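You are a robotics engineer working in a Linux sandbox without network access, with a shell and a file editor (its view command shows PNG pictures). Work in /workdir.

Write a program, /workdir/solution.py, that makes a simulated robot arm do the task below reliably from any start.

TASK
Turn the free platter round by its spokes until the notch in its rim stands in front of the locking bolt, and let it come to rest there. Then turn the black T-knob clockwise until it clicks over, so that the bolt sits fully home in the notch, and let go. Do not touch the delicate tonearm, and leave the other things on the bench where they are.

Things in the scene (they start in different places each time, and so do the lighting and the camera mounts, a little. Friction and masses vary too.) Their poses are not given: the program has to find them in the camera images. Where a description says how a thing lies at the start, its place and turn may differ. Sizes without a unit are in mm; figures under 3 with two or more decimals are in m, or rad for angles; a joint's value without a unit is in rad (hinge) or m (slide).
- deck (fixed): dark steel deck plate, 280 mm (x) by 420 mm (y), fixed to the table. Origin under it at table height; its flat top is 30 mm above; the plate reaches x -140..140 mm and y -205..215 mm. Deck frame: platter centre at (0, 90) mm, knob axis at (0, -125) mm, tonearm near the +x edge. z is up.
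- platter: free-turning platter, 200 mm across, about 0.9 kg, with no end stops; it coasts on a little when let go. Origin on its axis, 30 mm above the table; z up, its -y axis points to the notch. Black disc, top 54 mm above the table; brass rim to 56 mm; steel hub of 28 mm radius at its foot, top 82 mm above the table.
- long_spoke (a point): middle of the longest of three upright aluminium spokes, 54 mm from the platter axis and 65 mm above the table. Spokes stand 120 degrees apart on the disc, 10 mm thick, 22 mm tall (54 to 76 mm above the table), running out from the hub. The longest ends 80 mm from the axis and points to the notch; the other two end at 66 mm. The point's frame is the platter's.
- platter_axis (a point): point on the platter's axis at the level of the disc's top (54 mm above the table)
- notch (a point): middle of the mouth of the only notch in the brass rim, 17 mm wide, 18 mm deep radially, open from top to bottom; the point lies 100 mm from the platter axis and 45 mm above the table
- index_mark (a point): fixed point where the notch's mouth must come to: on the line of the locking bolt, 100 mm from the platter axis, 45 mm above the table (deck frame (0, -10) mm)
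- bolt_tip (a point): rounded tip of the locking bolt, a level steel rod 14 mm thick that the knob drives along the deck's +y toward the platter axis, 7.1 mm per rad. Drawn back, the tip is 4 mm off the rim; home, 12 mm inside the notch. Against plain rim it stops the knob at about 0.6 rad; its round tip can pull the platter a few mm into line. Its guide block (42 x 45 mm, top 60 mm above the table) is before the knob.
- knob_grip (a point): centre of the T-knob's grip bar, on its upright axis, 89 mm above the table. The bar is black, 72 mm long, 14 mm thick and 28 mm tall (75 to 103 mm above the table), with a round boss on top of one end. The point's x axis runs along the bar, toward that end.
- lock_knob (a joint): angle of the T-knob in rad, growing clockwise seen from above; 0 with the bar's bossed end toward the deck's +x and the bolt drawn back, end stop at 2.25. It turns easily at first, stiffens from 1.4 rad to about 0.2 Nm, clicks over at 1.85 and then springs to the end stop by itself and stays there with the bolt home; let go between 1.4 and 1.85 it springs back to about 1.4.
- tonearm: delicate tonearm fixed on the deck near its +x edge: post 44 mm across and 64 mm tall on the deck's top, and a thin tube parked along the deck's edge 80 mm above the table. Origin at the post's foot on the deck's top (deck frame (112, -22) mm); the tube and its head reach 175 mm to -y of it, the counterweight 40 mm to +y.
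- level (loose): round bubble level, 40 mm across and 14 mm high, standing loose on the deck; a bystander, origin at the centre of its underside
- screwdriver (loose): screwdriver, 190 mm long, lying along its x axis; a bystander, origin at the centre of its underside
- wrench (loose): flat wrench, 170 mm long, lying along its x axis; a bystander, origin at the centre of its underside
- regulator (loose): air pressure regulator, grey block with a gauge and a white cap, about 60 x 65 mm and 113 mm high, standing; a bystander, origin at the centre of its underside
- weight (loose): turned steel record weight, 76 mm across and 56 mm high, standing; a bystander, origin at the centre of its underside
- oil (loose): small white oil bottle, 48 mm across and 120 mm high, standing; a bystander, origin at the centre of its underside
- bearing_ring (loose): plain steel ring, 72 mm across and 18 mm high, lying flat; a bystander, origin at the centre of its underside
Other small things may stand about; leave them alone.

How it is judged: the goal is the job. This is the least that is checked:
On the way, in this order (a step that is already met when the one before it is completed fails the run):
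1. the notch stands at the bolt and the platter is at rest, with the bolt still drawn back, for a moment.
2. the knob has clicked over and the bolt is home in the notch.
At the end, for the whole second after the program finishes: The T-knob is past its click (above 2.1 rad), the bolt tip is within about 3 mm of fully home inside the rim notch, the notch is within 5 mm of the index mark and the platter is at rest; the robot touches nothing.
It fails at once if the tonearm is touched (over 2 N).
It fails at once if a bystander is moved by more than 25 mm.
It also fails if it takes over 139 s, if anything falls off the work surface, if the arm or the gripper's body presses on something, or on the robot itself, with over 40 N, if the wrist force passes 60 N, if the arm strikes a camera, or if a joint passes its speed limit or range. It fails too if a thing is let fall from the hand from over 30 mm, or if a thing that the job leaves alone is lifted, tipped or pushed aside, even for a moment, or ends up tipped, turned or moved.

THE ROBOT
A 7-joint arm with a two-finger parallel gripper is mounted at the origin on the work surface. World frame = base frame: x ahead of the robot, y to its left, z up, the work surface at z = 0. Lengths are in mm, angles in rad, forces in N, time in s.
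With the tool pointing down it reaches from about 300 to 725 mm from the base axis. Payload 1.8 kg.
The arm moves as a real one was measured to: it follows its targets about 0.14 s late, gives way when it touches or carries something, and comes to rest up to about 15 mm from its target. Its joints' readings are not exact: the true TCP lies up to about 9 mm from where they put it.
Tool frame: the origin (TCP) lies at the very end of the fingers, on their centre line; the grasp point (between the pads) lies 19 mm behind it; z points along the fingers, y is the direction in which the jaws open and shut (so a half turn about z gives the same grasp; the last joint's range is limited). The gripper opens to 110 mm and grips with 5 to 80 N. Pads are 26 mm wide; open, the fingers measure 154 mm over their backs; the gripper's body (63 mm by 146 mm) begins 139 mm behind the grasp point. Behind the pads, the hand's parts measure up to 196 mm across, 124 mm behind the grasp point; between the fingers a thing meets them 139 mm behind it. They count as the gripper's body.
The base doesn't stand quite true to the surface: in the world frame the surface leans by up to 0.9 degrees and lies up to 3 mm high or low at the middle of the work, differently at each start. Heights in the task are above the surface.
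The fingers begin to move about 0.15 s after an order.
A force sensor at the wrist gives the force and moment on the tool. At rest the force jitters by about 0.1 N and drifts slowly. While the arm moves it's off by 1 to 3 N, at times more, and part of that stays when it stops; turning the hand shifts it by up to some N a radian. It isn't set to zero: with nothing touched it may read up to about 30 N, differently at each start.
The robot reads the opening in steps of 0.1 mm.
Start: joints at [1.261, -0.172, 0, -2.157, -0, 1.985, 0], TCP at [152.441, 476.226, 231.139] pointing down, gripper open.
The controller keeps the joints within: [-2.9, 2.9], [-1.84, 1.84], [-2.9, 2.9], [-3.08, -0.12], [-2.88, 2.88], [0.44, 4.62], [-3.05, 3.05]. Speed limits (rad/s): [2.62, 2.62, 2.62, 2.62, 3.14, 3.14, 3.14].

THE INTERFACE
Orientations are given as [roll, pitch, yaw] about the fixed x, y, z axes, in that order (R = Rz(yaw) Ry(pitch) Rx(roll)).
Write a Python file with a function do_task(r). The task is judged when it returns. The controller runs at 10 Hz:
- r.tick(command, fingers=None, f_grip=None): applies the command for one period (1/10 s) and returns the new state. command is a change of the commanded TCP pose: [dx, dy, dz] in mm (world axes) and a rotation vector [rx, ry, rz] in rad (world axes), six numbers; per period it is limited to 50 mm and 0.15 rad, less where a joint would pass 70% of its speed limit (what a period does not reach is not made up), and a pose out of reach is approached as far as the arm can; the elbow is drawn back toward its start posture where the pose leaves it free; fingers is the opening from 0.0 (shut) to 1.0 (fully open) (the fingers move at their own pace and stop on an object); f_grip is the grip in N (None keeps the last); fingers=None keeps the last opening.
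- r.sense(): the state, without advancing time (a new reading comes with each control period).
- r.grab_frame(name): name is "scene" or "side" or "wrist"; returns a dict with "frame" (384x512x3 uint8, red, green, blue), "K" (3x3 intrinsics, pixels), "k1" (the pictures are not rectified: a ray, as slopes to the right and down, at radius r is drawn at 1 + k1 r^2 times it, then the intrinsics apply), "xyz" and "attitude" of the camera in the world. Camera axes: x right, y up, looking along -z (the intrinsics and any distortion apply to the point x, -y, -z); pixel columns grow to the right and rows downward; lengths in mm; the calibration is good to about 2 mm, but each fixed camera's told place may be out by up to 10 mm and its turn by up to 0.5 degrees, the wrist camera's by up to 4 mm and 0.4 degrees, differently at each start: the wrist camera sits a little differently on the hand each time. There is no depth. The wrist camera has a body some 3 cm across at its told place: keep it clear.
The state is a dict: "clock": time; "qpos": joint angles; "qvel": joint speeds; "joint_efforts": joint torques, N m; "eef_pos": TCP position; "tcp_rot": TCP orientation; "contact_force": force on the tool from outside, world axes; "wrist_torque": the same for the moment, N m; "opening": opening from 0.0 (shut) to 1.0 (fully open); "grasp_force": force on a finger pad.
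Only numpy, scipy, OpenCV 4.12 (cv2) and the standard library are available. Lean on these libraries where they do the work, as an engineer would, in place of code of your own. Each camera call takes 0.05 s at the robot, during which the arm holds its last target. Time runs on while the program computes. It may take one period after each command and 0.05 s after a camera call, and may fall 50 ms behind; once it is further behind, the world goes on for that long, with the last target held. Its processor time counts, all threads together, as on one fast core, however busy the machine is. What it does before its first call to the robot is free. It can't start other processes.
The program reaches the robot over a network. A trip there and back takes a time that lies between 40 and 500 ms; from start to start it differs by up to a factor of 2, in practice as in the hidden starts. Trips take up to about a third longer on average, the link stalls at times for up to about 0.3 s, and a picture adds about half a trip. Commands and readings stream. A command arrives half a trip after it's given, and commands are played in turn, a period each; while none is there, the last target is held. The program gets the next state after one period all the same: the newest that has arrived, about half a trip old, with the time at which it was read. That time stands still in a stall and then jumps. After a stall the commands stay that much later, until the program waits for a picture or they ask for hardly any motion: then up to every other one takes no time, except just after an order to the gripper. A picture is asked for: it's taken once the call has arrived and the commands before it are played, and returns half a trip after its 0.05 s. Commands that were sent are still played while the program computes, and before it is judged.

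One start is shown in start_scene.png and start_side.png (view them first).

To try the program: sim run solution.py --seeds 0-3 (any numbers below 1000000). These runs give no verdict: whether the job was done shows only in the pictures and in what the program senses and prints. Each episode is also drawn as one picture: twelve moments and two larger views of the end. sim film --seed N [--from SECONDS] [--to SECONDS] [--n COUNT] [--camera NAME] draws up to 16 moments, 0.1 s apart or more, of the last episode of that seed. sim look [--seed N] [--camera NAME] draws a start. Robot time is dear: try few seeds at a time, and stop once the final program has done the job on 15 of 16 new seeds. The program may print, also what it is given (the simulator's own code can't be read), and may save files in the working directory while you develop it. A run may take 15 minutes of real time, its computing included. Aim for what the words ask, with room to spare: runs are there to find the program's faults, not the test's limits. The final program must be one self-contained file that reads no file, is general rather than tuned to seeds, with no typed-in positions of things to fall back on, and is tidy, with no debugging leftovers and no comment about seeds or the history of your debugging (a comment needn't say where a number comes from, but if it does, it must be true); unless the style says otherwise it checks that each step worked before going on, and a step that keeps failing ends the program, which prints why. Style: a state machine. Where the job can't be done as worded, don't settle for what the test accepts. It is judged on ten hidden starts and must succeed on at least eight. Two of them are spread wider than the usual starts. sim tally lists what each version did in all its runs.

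View /workdir/start_scene.png

View /workdir/start_side.png

```bash
cd /workdir; ls -la; sim --help; sim run --help; sim look --help; sim film --help; nproc; python3 -c "import cv2,scipy;print(cv2.__version__,scipy.__version__)"
```

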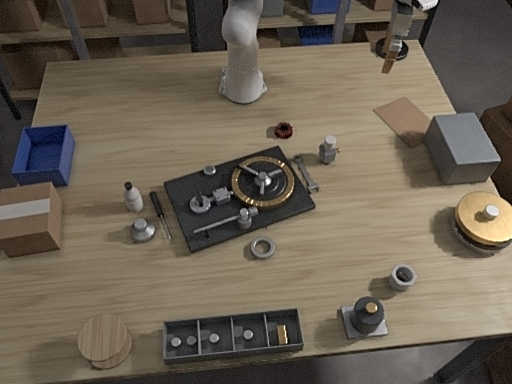

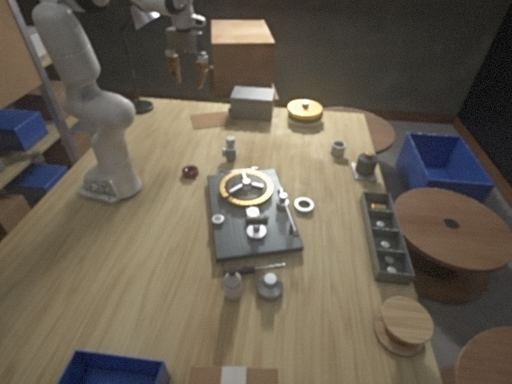

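```text
total 568
drwxr-xr-x  3 agent agent   4096 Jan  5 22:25 .
drwxr-xr-x 23 root  root    4096 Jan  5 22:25 ..
drwxr-xr-x  2 agent agent   4096 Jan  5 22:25 pics
-rw-r--r--  1 agent agent 293855 Jan  1  1970 start_scene.png
-rw-r--r--  1 agent agent 270855 Jan  1  1970 start_side.png
usage: sim [-h] {run,look,film,tally} ...

positional arguments:
  {run,look,film,tally}

options:
  -h, --help            show this help message and exit
usage: sim run [-h] [--seeds SEEDS] [--film] program

positional arguments:
  program

options:
  -h, --help     show this help message and exit
  --seeds SEEDS
  --film
usage: sim look [-h] [--seed SEED] [--camera CAMERA]

options:
  -h, --help       show this help message and exit
  --seed SEED
  --camera CAMERA
usage: sim film [-h] [--seed SEED] [--from START] [--to STOP] [--n N]
                [--camera CAMERA]

options:
  -h, --help       show this help message and exit
  --seed SEED
  --from START
  --to STOP
  --n N
  --camera CAMERA
4
4.12.0 1.16.1
```

```bash
cd /workdir; for s in 1 2 3 4 5 6; do sim look --seed $s --camera scene; done; sim look --seed 1 --camera wrist; sim look --seed 1; ls pics; sim tally
```

```text
picture: /workdir/pics/look_1.png
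picture: /workdir/pics/look_2.png
picture: /workdir/pics/look_3.png
picture: /workdir/pics/look_4.png
picture: /workdir/pics/look_5.png
picture: /workdir/pics/look_6.png
picture: /workdir/pics/look_7.png
picture: /workdir/pics/look_8.png
look_1.png
look_2.png
look_3.png
look_4.png
look_5.png
look_6.png
look_7.png
look_8.png
no runs yet
```

```bash
cd /workdir; python3 -c "
import cv2,numpy as np
I=[cv2.imread(f'pics/look_{i}.png') for i in range(1,9)]
print([i.shape for i in I])
cv2.imwrite('m.png',np.vstack([np.hstack(I[:3]),np.hstack(I[3:6])]))"
```

View /workdir/m.png

View /workdir/pics/look_7.png

```text
[(384, 512, 3), (384, 512, 3), (384, 512, 3), (384, 512, 3), (384, 512, 3), (384, 512, 3), (384, 512, 3), (384, 512, 3)]
```

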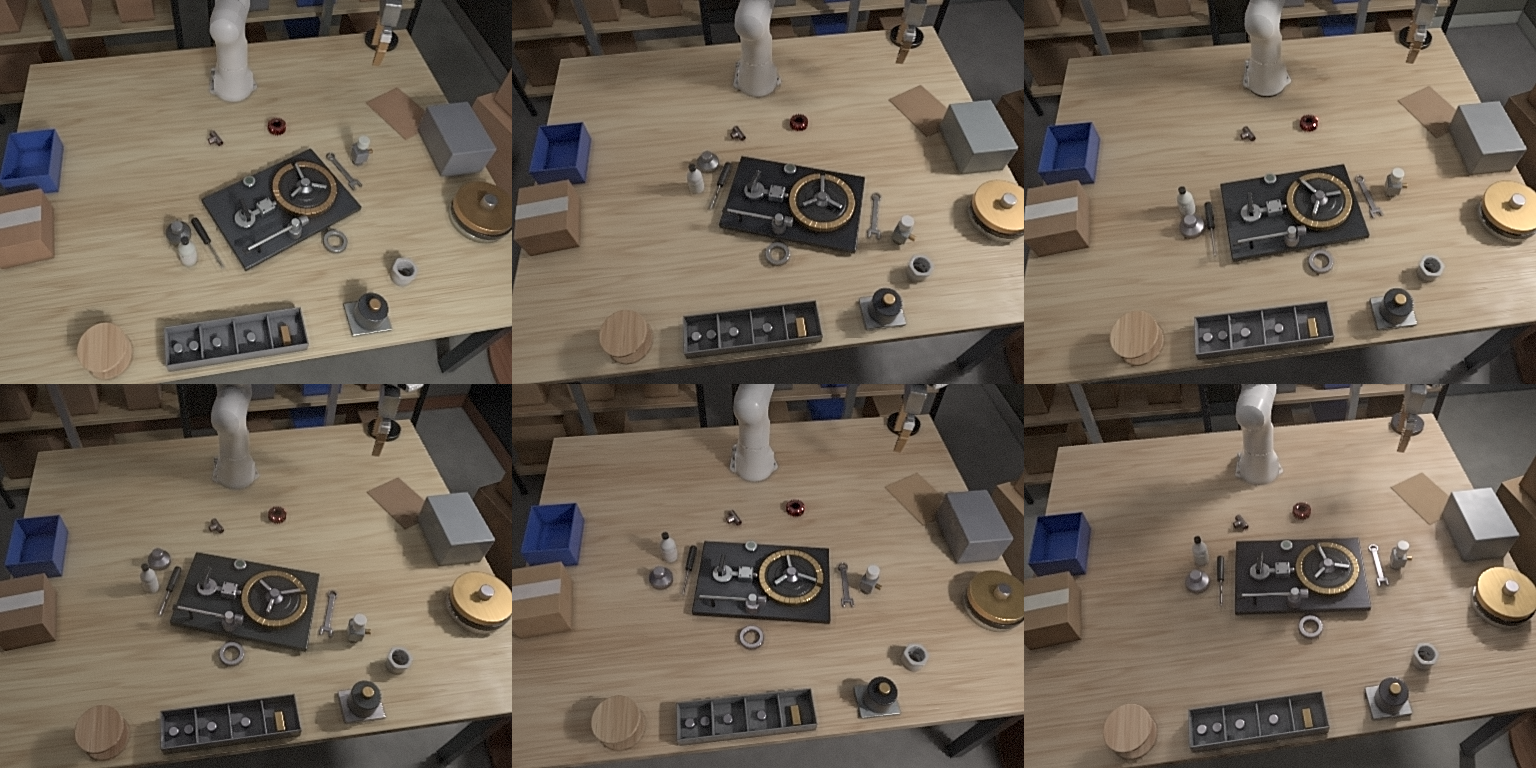

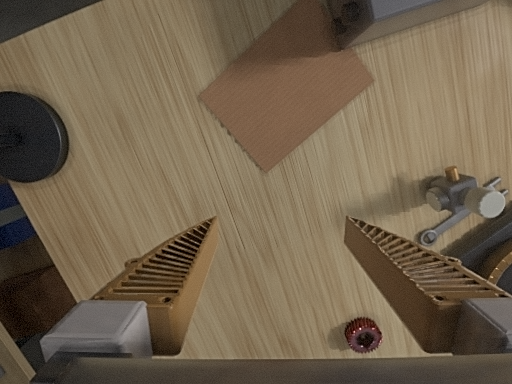

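```bash
cd /workdir; mkdir -p d; cat > e0.py <<'E'
import numpy as np, pickle, time
def do_task(r):
    s=r.sense(); print(s)
    F={n:r.grab_frame(n) for n in ("scene","side","wrist")}
    for n,f in F.items(): print(n,{k:np.round(v,3).tolist() for k,v in f.items() if k!='frame'})
    print(r.sense()['clock'])
    pickle.dump((s,F),open('d/s_%d.pkl'%(int(F['scene']['frame'].sum())%100000),'wb'))
E
sim run e0.py --seeds 1-2; ls d
```

```text
seed 1: ran (2.83 s)
  peaks (forces smoothed over 0.04 s; joint_speed as a share of its limit): {'wrist_N': 0.06, 'joint_speed': 0.0}
  printed:
    {'clock': 0.0, 'qpos': array([ 1.26100076e+00, -1.71026265e-01, -1.28728538e-03, -2.15620931e+00,
            1.20205527e-06,  1.98519266e+00, -2.39679797e-06]), 'qvel': array([-0.00313329, -0.00055391,  0.00387893,  0.00284952,  0.002453  ,
            0.00287903,  0.00174828]), 'joint_efforts': array([ -0.1754382 , -26.96639834,  -0.29582072,  25.11176181,
             0.71555532,   2.64281779,  -0.0406835 ]), 'eef_pos': array([153.08621609, 476.23478673, 231.03960585]), 'tcp_rot': array([-3.14137247e+00, -9.47572748e-06,  1.25973416e+00]), 'contact_force': array([ 0.66703927, -4.39877974, -1.9763505 ]), 'wrist_torque': array([-0.04790567,  0.00936917, -0.04897336]), 'grasp_force': 0.0, 'opening': 1.0004343891402716}
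    scene {'K': [[455.991, 0.0, 250.542], [0.0, 455.991, 189.925], [0.0, 0.0, 1.0]], 'k1': -0.017, 'xyz': [1353.974, -144.202, 1193.494], 'attitude': [0.63, -0.006, 1.418]}
    side {'K': [[319.132, 0.0, 256.497], [0.0, 319.132, 188.829], [0.0, 0.0, 1.0]], 'k1': 0.022, 'xyz': [634.93, -899.038, 813.05], 'attitude': [0.871, 0.036, 0.065]}
    wrist {'K': [[270.468, 0.0, 258.514], [0.0, 270.468, 197.561], [0.0, 0.0, 1.0]], 'k1': -0.032, 'xyz': [158.929, 561.7, 452.955], 'attitude': [-0.255, -0.001, -0.312]}
    1.3167
seed 2: ran (3.01 s)
  peaks (forces smoothed over 0.04 s; joint_speed as a share of its limit): {'wrist_N': 0.05, 'joint_speed': 0.0}
  printed:
    {'clock': 0.0, 'qpos': array([ 1.26100810e+00, -1.71029074e-01, -1.29428192e-03, -2.15620612e+00,
           -4.53455762e-06,  1.98519111e+00,  1.30907186e-06]), 'qvel': array([ 0.00225795,  0.00122887,  0.00218497, -0.00288252,  0.00194801,
            0.00093299,  0.00021894]), 'joint_efforts': array([  0.12845861, -27.42103969,   0.05509051,  25.0062527 ,
             0.72641597,   2.59434312,  -0.04493458]), 'eef_pos': array([153.08777229, 476.23545276, 231.04238201]), 'tcp_rot': array([-3.14137652e+00, -1.39247302e-05,  1.25973322e+00]), 'contact_force': array([-0.18046446, -1.64584344, -6.58383124]), 'wrist_torque': array([ 0.05378495,  0.09441866, -0.02603344]), 'grasp_force': 0.0, 'opening': 1.0004343891402716}
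    scene {'K': [[455.991, 0.0, 250.542], [0.0, 455.991, 189.925], [0.0, 0.0, 1.0]], 'k1': -0.017, 'xyz': [1349.351, -128.34, 1228.067], 'attitude': [0.606, -0.002, 1.453]}
    side {'K': [[319.132, 0.0, 256.497], [0.0, 319.132, 188.829], [0.0, 0.0, 1.0]], 'k1': 0.022, 'xyz': [620.015, -901.96, 826.556], 'attitude': [0.856, -0.017, 0.078]}
    wrist {'K': [[270.468, 0.0, 258.514], [0.0, 270.468, 197.561], [0.0, 0.0, 1.0]], 'k1': -0.032, 'xyz': [158.943, 561.703, 452.95], 'attitude': [-0.255, -0.001, -0.312]}
    1.525
2 run
s_1233.pkl
s_93430.pkl
```

```bash
cd /workdir; cat > lib0.py <<'E'
import numpy as np, cv2, pickle
from scipy.spatial.transform import Rotation as Rot
def wrap(a): return (a+np.pi)%(2*np.pi)-np.pi
def rot2(a): return np.array([[np.cos(a),-np.sin(a)],[np.sin(a),np.cos(a)]])
class View:
    def __init__(s,f):
        s.img=f['frame'].astype(np.float32); s.K=np.array(f['K']); s.k1=f['k1']; s.pos=np.array(f['xyz'],float)
        s.R=Rot.from_euler('xyz',f['attitude']).as_matrix()@np.diag([1,-1,-1])
    def project(s,P):
        c=(P-s.pos)@s.R; xy=c[...,:2]/c[...,2:]
        xy=xy*(1+s.k1*np.minimum((xy**2).sum(-1,keepdims=True),4))
        return xy*[s.K[0,0],s.K[1,1]]+s.K[:2,2]
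    def sample(s,P,it=cv2.INTER_LINEAR):
        return cv2.remap(s.img,s.project(P).astype(np.float32),None,it)
    def plan(s,xs,ys,z,o=(0,0),a=0,it=cv2.INTER_LINEAR):
        g=np.stack(np.meshgrid(xs,ys),-1)@rot2(a).T+o
        return s.sample(np.dstack([g,np.full(g.shape[:2],z)]),it)
def coarse(v):
    st=4.;xs=np.arange(150,950,st);ys=np.arange(-550,550,st)
    im=v.plan(xs,ys,55)
    warm=np.clip((im[...,0]-im[...,2])/40,0,1)
    r=np.hypot(*np.meshgrid(*[np.arange(-30,31)*st]*2))
    ring=(r>86)&(r<99);a=(r<78)&(r>35);b=(r>107)&(r<119)
    k=ring/ring.sum()-.5*a/a.sum()-.5*b/b.sum()
    sc=cv2.filter2D(warm,-1,k.astype(np.float32))
    _,m,_,(i,j)=cv2.minMaxLoc(sc);c=np.array([xs[i],ys[j]])
    best=[]
    angs=np.radians(np.arange(-180,180,2))
    def rect(g):
        cs=np.array([[-140-g,-295-g],[140+g,-295-g],[140+g,125+g],[-140-g,125+g],[-140-g,-295-g]])
        return np.vstack([np.linspace(cs[i],cs[i+1],30) for i in range(4)])
    def w(g):
        P=np.array([rect(g)@rot2(a).T+c for a in angs]);im=v.sample(np.dstack([P,np.full(P.shape[:2],30)]))
        return np.clip((im[...,0]-im[...,2])/25,0,1).mean(1)
    s=w(10)+w(25)-w(-10)-w(-25)
    return c,angs[s.argmax()],m,s.max()/2
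def down(y): return Rot.from_euler('xyz',[np.pi,0,y])
class Arm:
    def __init__(s,r):
        s.r=r;s.s=r.sense();s.p=s.s['eef_pos'].copy();s.yaw=s.s['tcp_rot'][2];s.log=[]
    def tick(s,p,yaw,**k):
        s.s=s.r.tick([*(p-s.p),0,0,yaw-s.yaw],**k);s.p=np.array(p,float);s.yaw=yaw;s.log.append((s.p,yaw,s.s))
    def move(s,p,yaw,v=200,w=.9,hold=12,**k):
        p=np.array(p,float);p0,y0=s.p,s.yaw
        n=int(max(np.linalg.norm(p-p0)/v,abs(yaw-y0)/w)*15)+3
        for i in range(1,n+1):
            t=i/n;t=t*t*(3-2*t);s.tick(p0+(p-p0)*t,y0+(yaw-y0)*t,**k)
        for i in range(hold): s.tick(p,yaw)
        print(round(s.s['clock'],1),'err',np.round(s.s['eef_pos']-p,1),np.round((Rot.from_euler('xyz',s.s['tcp_rot'])*down(yaw).inv()).as_rotvec(),3),np.round(s.s['qpos'],2),np.round(s.s['contact_force'],1))
E
cat lib0.py > e1.py; cat >> e1.py <<'E'
def do_task(r):
    A=Arm(r);f=r.grab_frame('scene');c,a,m,m2=coarse(View(f));print(c,a,m,m2)
    out=[f];R=rot2(a)
    for d,z,y,fi in [((0,-40),200,0,1),((0,0),130,0,1),((0,-57),130,-np.pi/2,1),((0,-57),100,-np.pi/2,.1),((0,-57),140,-np.pi/2,1),((0,-215),140,0,1),((0,-215),140,-2,.4),((0,0),130,np.pi/2,1)]:
        A.move([*(c+R@d),z],a+y,fingers=fi);w=r.grab_frame('wrist');w['s']=r.sense();out.append(w)
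    p=A.p.copy()
    for d in [(1,0,0),(2,0,0),(4,0,0),(8,0,0),(4,0,0),(0,0,0),(0,4,0),(0,0,0)]: A.move(p+d,A.yaw)
    pickle.dump((out,A.log),open('d/w_%d.pkl'%(int(f['frame'].sum())%100000),'wb'))
E
python3 -c "
from lib0 import *
import glob,time
for g in glob.glob('d/s_*'):
    s,F=pickle.load(open(g,'rb'))
    for n in ('scene','side'): t=time.time();print(coarse(View(F[n])),time.time()-t)
"
```

```text
(array([602., 146.]), np.float64(-0.3141592653589793), 0.8534418940544128, np.float32(0.780348)) 0.09980559349060059
(array([606., 134.]), np.float64(-0.3141592653589793), 0.47669604420661926, np.float32(0.6526066)) 0.09796142578125
(array([546., 154.]), np.float64(0.3839724354387525), 0.821677565574646, np.float32(0.8177053)) 0.08812642097473145
(array([542., 138.]), np.float64(0.3490658503988659), 0.5670998692512512, np.float32(0.69476295)) 0.09001016616821289
```

```bash
cd /workdir; sim run e1.py --seeds 1-2;  sim run e1.py --seeds 6; python3 -c "
from lib0 import *
import glob
for i,g in enumerate(sorted(glob.glob('d/w_*'))):
    o,l=pickle.load(open(g,'rb'));I=[f['frame'][...,::-1] for f in o];print(g)
    cv2.imwrite(f'm{i}.png',np.vstack([np.hstack(I[k:k+3]) for k in (0,3,6)]))
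"
```

View /workdir/m0.png

```text
seed 1: ran (50.14 s)
  peaks (forces smoothed over 0.04 s; joint_speed as a share of its limit): {'wrist_N': 0.84, 'joint_speed': 0.3}
  printed:
    [546. 154.] 0.3839724354387525 0.821677565574646 0.8177053
    5.8 err [-2.6 -2.1 -3.2] [-0.012 -0.01  -0.004] [ 0.43  0.06 -0.23 -1.98 -0.    2.05 -0.17] [-0.  -4.4 -1.8]
    8.5 err [-0.  -2.6 -2. ] [-0.015  0.006  0.021] [ 0.37  0.13 -0.09 -2.07 -0.    2.19 -0.13] [ 0.1 -4.4 -1.9]
    13.2 err [-6.7 -3.2 -1.2] [-0.012  0.003  0.021] [ 0.27  0.13 -0.1  -2.06  0.    2.19  1.34] [-0.6 -3.6 -1.7]
    15.4 err [-0.8 -1.9 -2.4] [-0.012  0.007  0.021] [ 0.24  0.19 -0.06 -2.07  0.    2.25  1.34] [-0.5 -3.8 -1.8]
    17.8 err [ 2.9  0.2 -5.8] [-0.004 -0.004  0.019] [ 0.22  0.15 -0.04 -2.03  0.    2.18  1.34] [-0.5 -3.5 -2.2]
    22.4 err [-3.3  3.  -2.4] [-0.001 -0.007 -0.013] [-0.06  0.27 -0.01 -1.85  0.    2.13 -0.44] [ 0.1 -4.4 -2.1]
    27.8 err [-3.7 -1.3 -2.3] [-0.01  -0.006  0.02 ] [ 0.02  0.27 -0.1  -1.85  0.02  2.13  1.51] [-0.6 -3.2 -1.5]
    35.9 err [ 4.5  2.9 -6. ] [ 0.004  0.015 -0.014] [ 0.16  0.16  0.12 -2.04 -0.01  2.19 -1.66] [ 0.9 -3.8 -1.6]
    38.0 err [ 4.2  0.9 -6.2] [-0.003  0.013 -0.012] [ 0.2   0.16  0.07 -2.04 -0.01  2.19 -1.66] [ 0.9 -3.8 -1.8]
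    39.4 err [ 3.7 -0.2 -6.2] [-0.006  0.012 -0.012] [ 0.23  0.16  0.05 -2.04 -0.01  2.19 -1.66] [ 1.1 -3.7 -1.9]
    41.0 err [ 2.3 -1.2 -6.2] [-0.008  0.01  -0.011] [ 0.24  0.16  0.03 -2.04 -0.01  2.19 -1.66] [ 0.9 -3.7 -1.8]
    42.4 err [-0.9 -2.4 -6.1] [-0.009  0.009 -0.011] [ 0.25  0.16  0.02 -2.04 -0.01  2.19 -1.67] [ 0.8 -3.8 -1.8]
    44.0 err [ 2.9 -1.6 -6.1] [-0.01   0.009 -0.009] [ 0.25  0.16  0.02 -2.04 -0.01  2.19 -1.67] [ 1.3 -4.1 -2. ]
    45.5 err [ 6.5 -0.8 -6.2] [-0.01   0.009 -0.007] [ 0.26  0.16  0.02 -2.05 -0.01  2.19 -1.67] [ 1.1 -3.9 -1.9]
    47.0 err [ 5.5 -1.2 -6.2] [-0.01   0.009 -0.001] [ 0.26  0.16  0.02 -2.05 -0.01  2.19 -1.67] [ 0.9 -4.  -1.9]
    48.4 err [ 6.5 -0.8 -6.2] [-0.011  0.008 -0.007] [ 0.26  0.16  0.01 -2.05 -0.01  2.19 -1.67] [ 1.1 -3.9 -1.8]
seed 2: ran (51.28 s)
  peaks (forces smoothed over 0.04 s; joint_speed as a share of its limit): {'wrist_N': 0.82, 'joint_speed': 0.3}
  printed:
    [602. 146.] -0.3141592653589793 0.8534418940544128 0.780348
    6.1 err [-2.7 -1.6 -3.3] [-0.007 -0.008  0.02 ] [ 0.39  0.14 -0.21 -1.88  0.02  2.02  0.46] [-0.6 -1.7 -6.4]
    8.9 err [-4.4 -1.  -4.8] [-0.006  0.008  0.017] [ 0.32  0.27 -0.09 -1.88  0.02  2.14  0.52] [-0.3 -1.8 -6.7]
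    13.7 err [ 5.3  0.3 -6.2] [-0.009  0.012  0.018] [ 0.27  0.22 -0.12 -1.95  0.02  2.16  2.01] [-0.7 -1.7 -6.7]
    16.1 err [-1.2  1.4 -1. ] [0.001 0.008 0.016] [ 0.23  0.23 -0.07 -2.01  0.02  2.23  2.01] [-0.7 -1.3 -6.3]
    18.6 err [ 2.4  4.2 -5.8] [ 0.011 -0.002  0.014] [ 0.2   0.19 -0.05 -1.97  0.02  2.17  2.01] [-0.5 -1.3 -6.6]
    23.3 err [ 5.3  5.6 -5.7] [ 0.012  0.014 -0.015] [-0.05  0.06 -0.06 -2.14  0.02  2.19  0.22] [-0.5 -1.7 -6.3]
    28.8 err [ 5.1  3.7 -5.7] [0.013 0.014 0.015] [-0.07  0.06 -0.04 -2.14  0.02  2.19  2.18] [-0.3 -1.4 -6.5]
    36.8 err [-3.6  0.2 -2.3] [ 0.007 -0.006 -0.014] [ 0.13  0.26  0.12 -1.9  -0.03  2.16 -0.98] [-0.  -1.5 -6.6]
    39.0 err [-2.7 -2.9 -2.3] [-0.005 -0.009 -0.011] [ 0.17  0.26  0.07 -1.9  -0.03  2.16 -0.99] [-0.2 -1.6 -6.6]
    40.6 err [-2.3 -4.5 -2.3] [-0.011 -0.011 -0.009] [ 0.2   0.26  0.04 -1.89 -0.03  2.16 -0.99] [-0.4 -1.8 -6.6]
    42.0 err [-2.2 -4.8 -2.3] [-0.012 -0.011 -0.008] [ 0.21  0.27  0.03 -1.88 -0.03  2.16 -1.  ] [-0.4 -1.7 -6.9]
    43.6 err [-2.2 -4.7 -2.4] [-0.012 -0.011 -0.008] [ 0.21  0.28  0.02 -1.87 -0.02  2.15 -1.  ] [-0.4 -1.8 -6.6]
    45.1 err [ 1.3 -3.9 -2.5] [-0.012 -0.01  -0.008] [ 0.22  0.28  0.02 -1.87 -0.02  2.15 -1.  ] [-0.2 -1.8 -6.7]
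    46.5 err [ 4.8 -3.  -2.6] [-0.012 -0.009 -0.007] [ 0.22  0.28  0.02 -1.87 -0.02  2.15 -1.  ] [-0.1 -1.6 -6.8]
    48.0 err [ 3.9 -3.2 -2.6] [-0.012 -0.009 -0.001] [ 0.23  0.28  0.02 -1.87 -0.02  2.15 -1.  ] [-0.2 -1.8 -6.7]
    49.6 err [ 4.8 -2.8 -2.6] [-0.013 -0.009 -0.007] [ 0.23  0.28  0.01 -1.87 -0.02  2.15 -1.  ] [-0.1 -1.4 -6.7]
seed 1 drawn, picture: /workdir/pics/film_4_1.png
seed 2 drawn, picture: /workdir/pics/film_4_2.png
2 run
seed 6: ran (50.86 s)
  peaks (forces smoothed over 0.04 s; joint_speed as a share of its limit): {'wrist_N': 0.83, 'joint_speed': 0.31}
  printed:
    [522. 158.] -0.06981317007977318 0.7397137880325317 0.6874829
    5.7 err [-5.2 -3.4 -2.3] [-0.011 -0.002  0.022] [ 0.46 -0.07 -0.23 -2.13 -0.03  2.06  0.29] [-1.9  5.7  1. ]
    8.6 err [-0.2 -3.  -1.5] [-0.015  0.005  0.021] [ 0.38  0.07 -0.09 -2.15 -0.01  2.21  0.35] [-2.   5.7  0.9]
    13.3 err [ 5.1 -0.9 -5.8] [-0.013  0.013  0.021] [ 0.27  0.04 -0.07 -2.19 -0.01  2.22  1.82] [-2.8  4.9  0.6]
    15.7 err [-1.  -1.9 -0.1] [-0.011  0.006  0.021] [ 0.24  0.06 -0.05 -2.25 -0.01  2.29  1.82] [-2.9  5.   1. ]
    18.2 err [ 2.9 -0.7 -7.3] [-0.007 -0.003  0.02 ] [ 0.23  0.01 -0.04 -2.21 -0.01  2.22  1.82] [-2.8  4.9  0.5]
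    23.0 err [ 7.3  1.  -6.2] [-0.004  0.006 -0.01 ] [ 0.01 -0.02 -0.12 -2.24 -0.01  2.22 -0.02] [-2.1  5.7  0.4]
    28.4 err [ 7.  -1.3 -6.1] [-0.006  0.007  0.021] [-0.09 -0.02 -0.01 -2.24 -0.01  2.22  1.95] [-3.2  5.2  0.8]
    36.4 err [-5.2 -3.2 -1.4] [-0.004 -0.001 -0.012] [ 0.22  0.05  0.07 -2.18 -0.01  2.22 -1.19] [-2.5  6.2  0.5]
    38.7 err [-5.  -3.4 -1.5] [-0.005 -0.002 -0.012] [ 0.25  0.05  0.05 -2.18 -0.01  2.22 -1.19] [-2.6  6.1  0.9]
    40.1 err [-4.8 -3.5 -1.5] [-0.005 -0.002 -0.012] [ 0.26  0.05  0.03 -2.17 -0.01  2.22 -1.19] [-2.8  6.   0.7]
    41.6 err [-4.4 -3.4 -1.6] [-0.005 -0.003 -0.012] [ 0.27  0.06  0.02 -2.17 -0.01  2.22 -1.19] [-2.6  6.2  0.5]
    43.2 err [-3.7 -3.2 -1.9] [-0.005 -0.005 -0.011] [ 0.27  0.07  0.02 -2.15 -0.01  2.22 -1.19] [-2.4  6.2  0.7]
    44.7 err [-0.  -2.3 -1.9] [-0.005 -0.005 -0.01 ] [ 0.27  0.07  0.02 -2.15 -0.01  2.22 -1.19] [-2.7  6.1  0.6]
    46.2 err [ 3.7 -1.3 -1.9] [-0.005 -0.005 -0.008] [ 0.28  0.07  0.02 -2.15 -0.01  2.22 -1.19] [-2.3  6.2  0.9]
    47.7 err [ 2.7 -1.9 -1.9] [-0.005 -0.005 -0.001] [ 0.28  0.07  0.02 -2.15 -0.01  2.22 -1.19] [-2.6  6.   0.5]
    49.1 err [ 3.6 -1.  -1.9] [-0.005 -0.005 -0.007] [ 0.28  0.07  0.01 -2.15 -0.01  2.22 -1.19] [-2.7  6.4  0.6]
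seed 6 drawn, picture: /workdir/pics/film_5_6.png
1 run
d/w_1233.pkl
d/w_35500.pkl
d/w_93430.pkl
```

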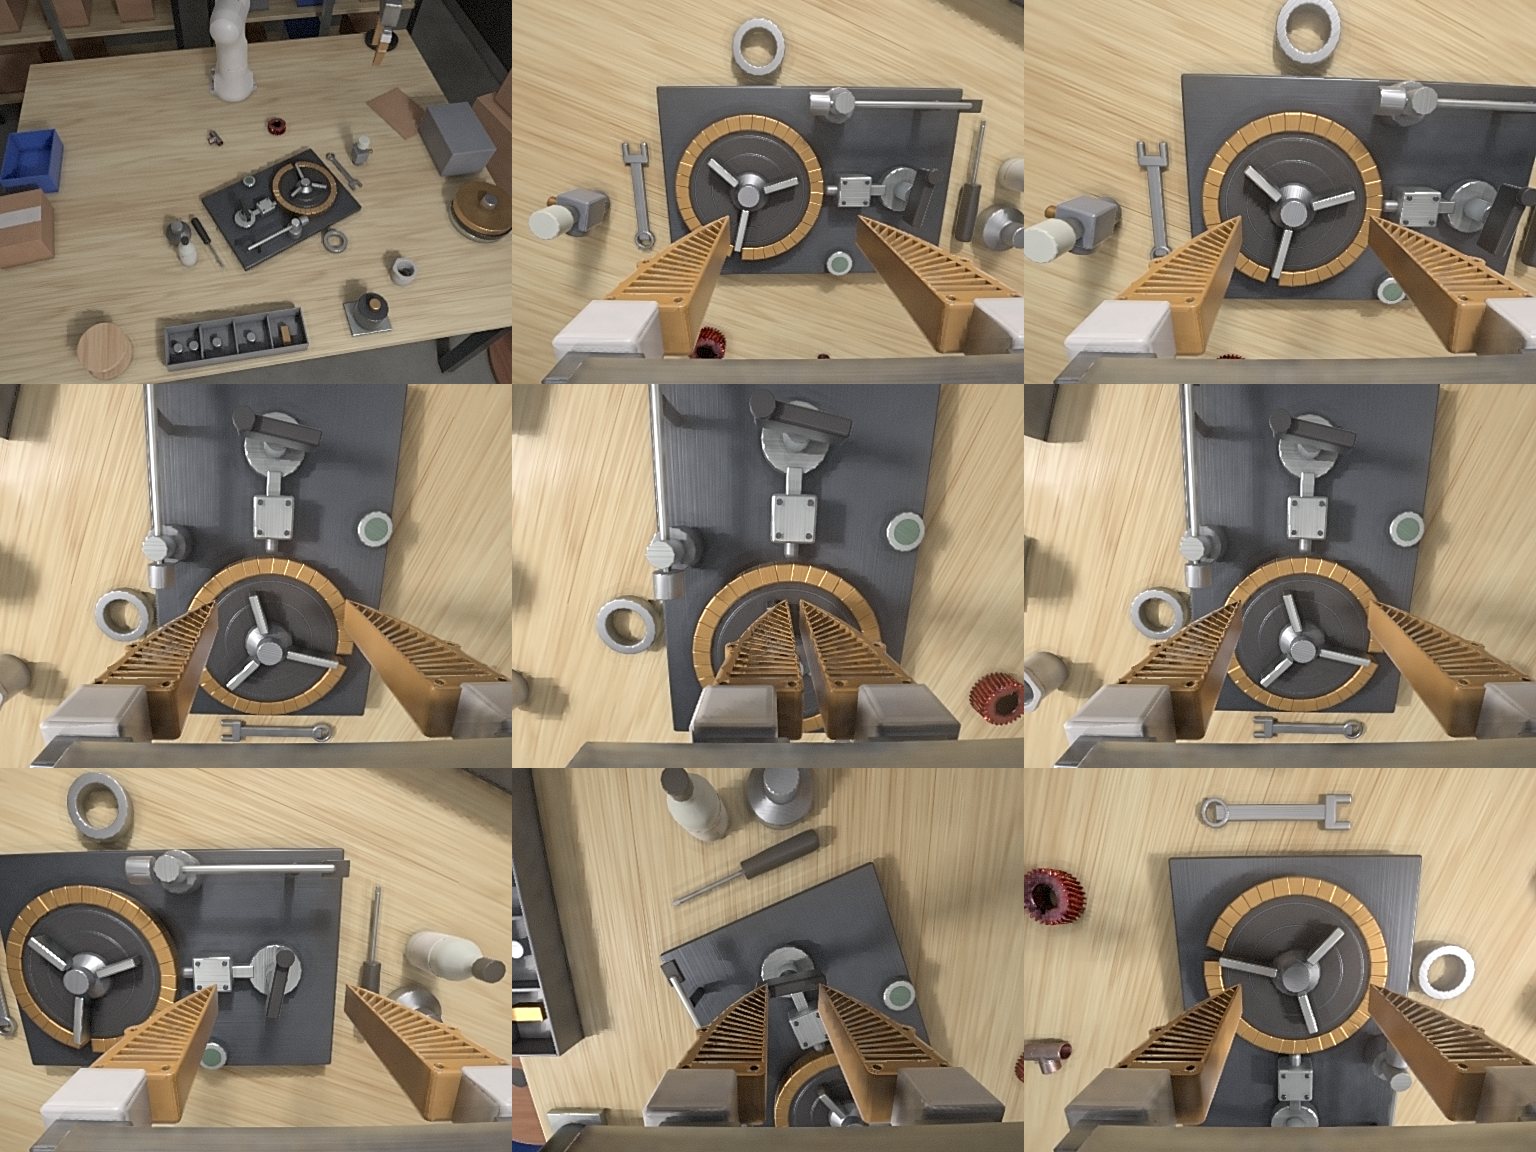

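```bash
cd /workdir; python3 -c "
from lib0 import *
import glob
rows=[]
for i,g in enumerate(sorted(glob.glob('d/w_*'))):
    o,l=pickle.load(open(g,'rb'));c,a,_,_=coarse(View(o[0]))
    for f in o[1:]:
        s=f['s'];Rt=Rot.from_euler('xyz',s['tcp_rot']);print(np.round(Rt.inv().apply(f['xyz']-s['eef_pos']),2),np.round((Rt.inv()*Rot.from_euler('xyz',f['attitude'])).as_euler('xyz'),4))
    rows.append(View(o[3]).plan(np.arange(-130,130,.4),np.arange(120,-290,-.4),56,c,a,cv2.INTER_CUBIC))
cv2.imwrite('m.png',np.hstack(rows)[...,::-1])
rows=[]
for i,g in enumerate(sorted(glob.glob('d/w_*'))):
    o,l=pickle.load(open(g,'rb'))
    rows.append(np.hstack([cv2.resize(o[k]['frame'][160:270,200:360],None,fx=4,fy=4,interpolation=cv2.INTER_CUBIC) for k in (4,6,7)]))
cv2.imwrite('n.png',np.vstack(rows)[...,::-1])
"
```

View /workdir/m.png

View /workdir/n.png

```text
[  83.14  -20.7  -221.92] [2.8867e+00 1.4000e-03 1.5712e+00]
[  83.15  -20.66 -221.91] [2.8868e+00 1.3000e-03 1.5712e+00]
[  83.14  -20.65 -221.95] [2.8872e+00 1.0000e-03 1.5711e+00]
[  83.15  -20.65 -221.93] [2.8871e+00 1.0000e-03 1.5712e+00]
[  83.16  -20.65 -221.92] [2.8869e+00 9.0000e-04 1.5712e+00]
[  83.15  -20.64 -221.91] [2.8868e+00 9.0000e-04 1.5713e+00]
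[  83.02  -20.66 -221.98] [2.8876e+00 9.0000e-04 1.5710e+00]
[  83.14  -20.64 -221.97] [2.8875e+00 1.0000e-03 1.5714e+00]
[  83.14  -20.68 -221.94] [2.8868e+00 7.0000e-04 1.5709e+00]
[  83.14  -20.67 -221.92] [2.8869e+00 1.1000e-03 1.5712e+00]
[  83.14  -20.64 -221.92] [2.8869e+00 9.0000e-04 1.5712e+00]
[  83.15  -20.64 -221.91] [2.8868e+00 9.0000e-04 1.5712e+00]
[  83.15  -20.65 -221.91] [2.8868e+00 9.0000e-04 1.5712e+00]
[  83.15  -20.67 -221.9 ] [2.8868e+00 8.0000e-04 1.5713e+00]
[  83.16  -20.65 -221.91] [2.8868e+00 9.0000e-04 1.5712e+00]
[  83.16  -20.65 -221.92] [2.8869e+00 9.0000e-04 1.5713e+00]
[  83.12  -20.64 -221.96] [2.8872e+00 1.7000e-03 1.5710e+00]
[  83.14  -20.67 -221.94] [2.8872e+00 1.6000e-03 1.5710e+00]
[  83.14  -20.65 -221.98] [2.8877e+00 5.0000e-04 1.5710e+00]
[  83.15  -20.64 -221.96] [2.8872e+00 7.0000e-04 1.5711e+00]
[  83.16  -20.64 -221.92] [2.8870e+00 8.0000e-04 1.5712e+00]
[  83.16  -20.64 -221.91] [2.8868e+00 1.0000e-03 1.5713e+00]
[  83.16  -20.64 -221.9 ] [2.8868e+00 9.0000e-04 1.5712e+00]
[  83.14  -20.63 -222.01] [2.8877e+00 3.0000e-04 1.5716e+00]
[ WARN:0@1.257] global loadsave.cpp:1063 imwrite_ Unsupported depth image for selected encoder is fallbacked to CV_8U.
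```

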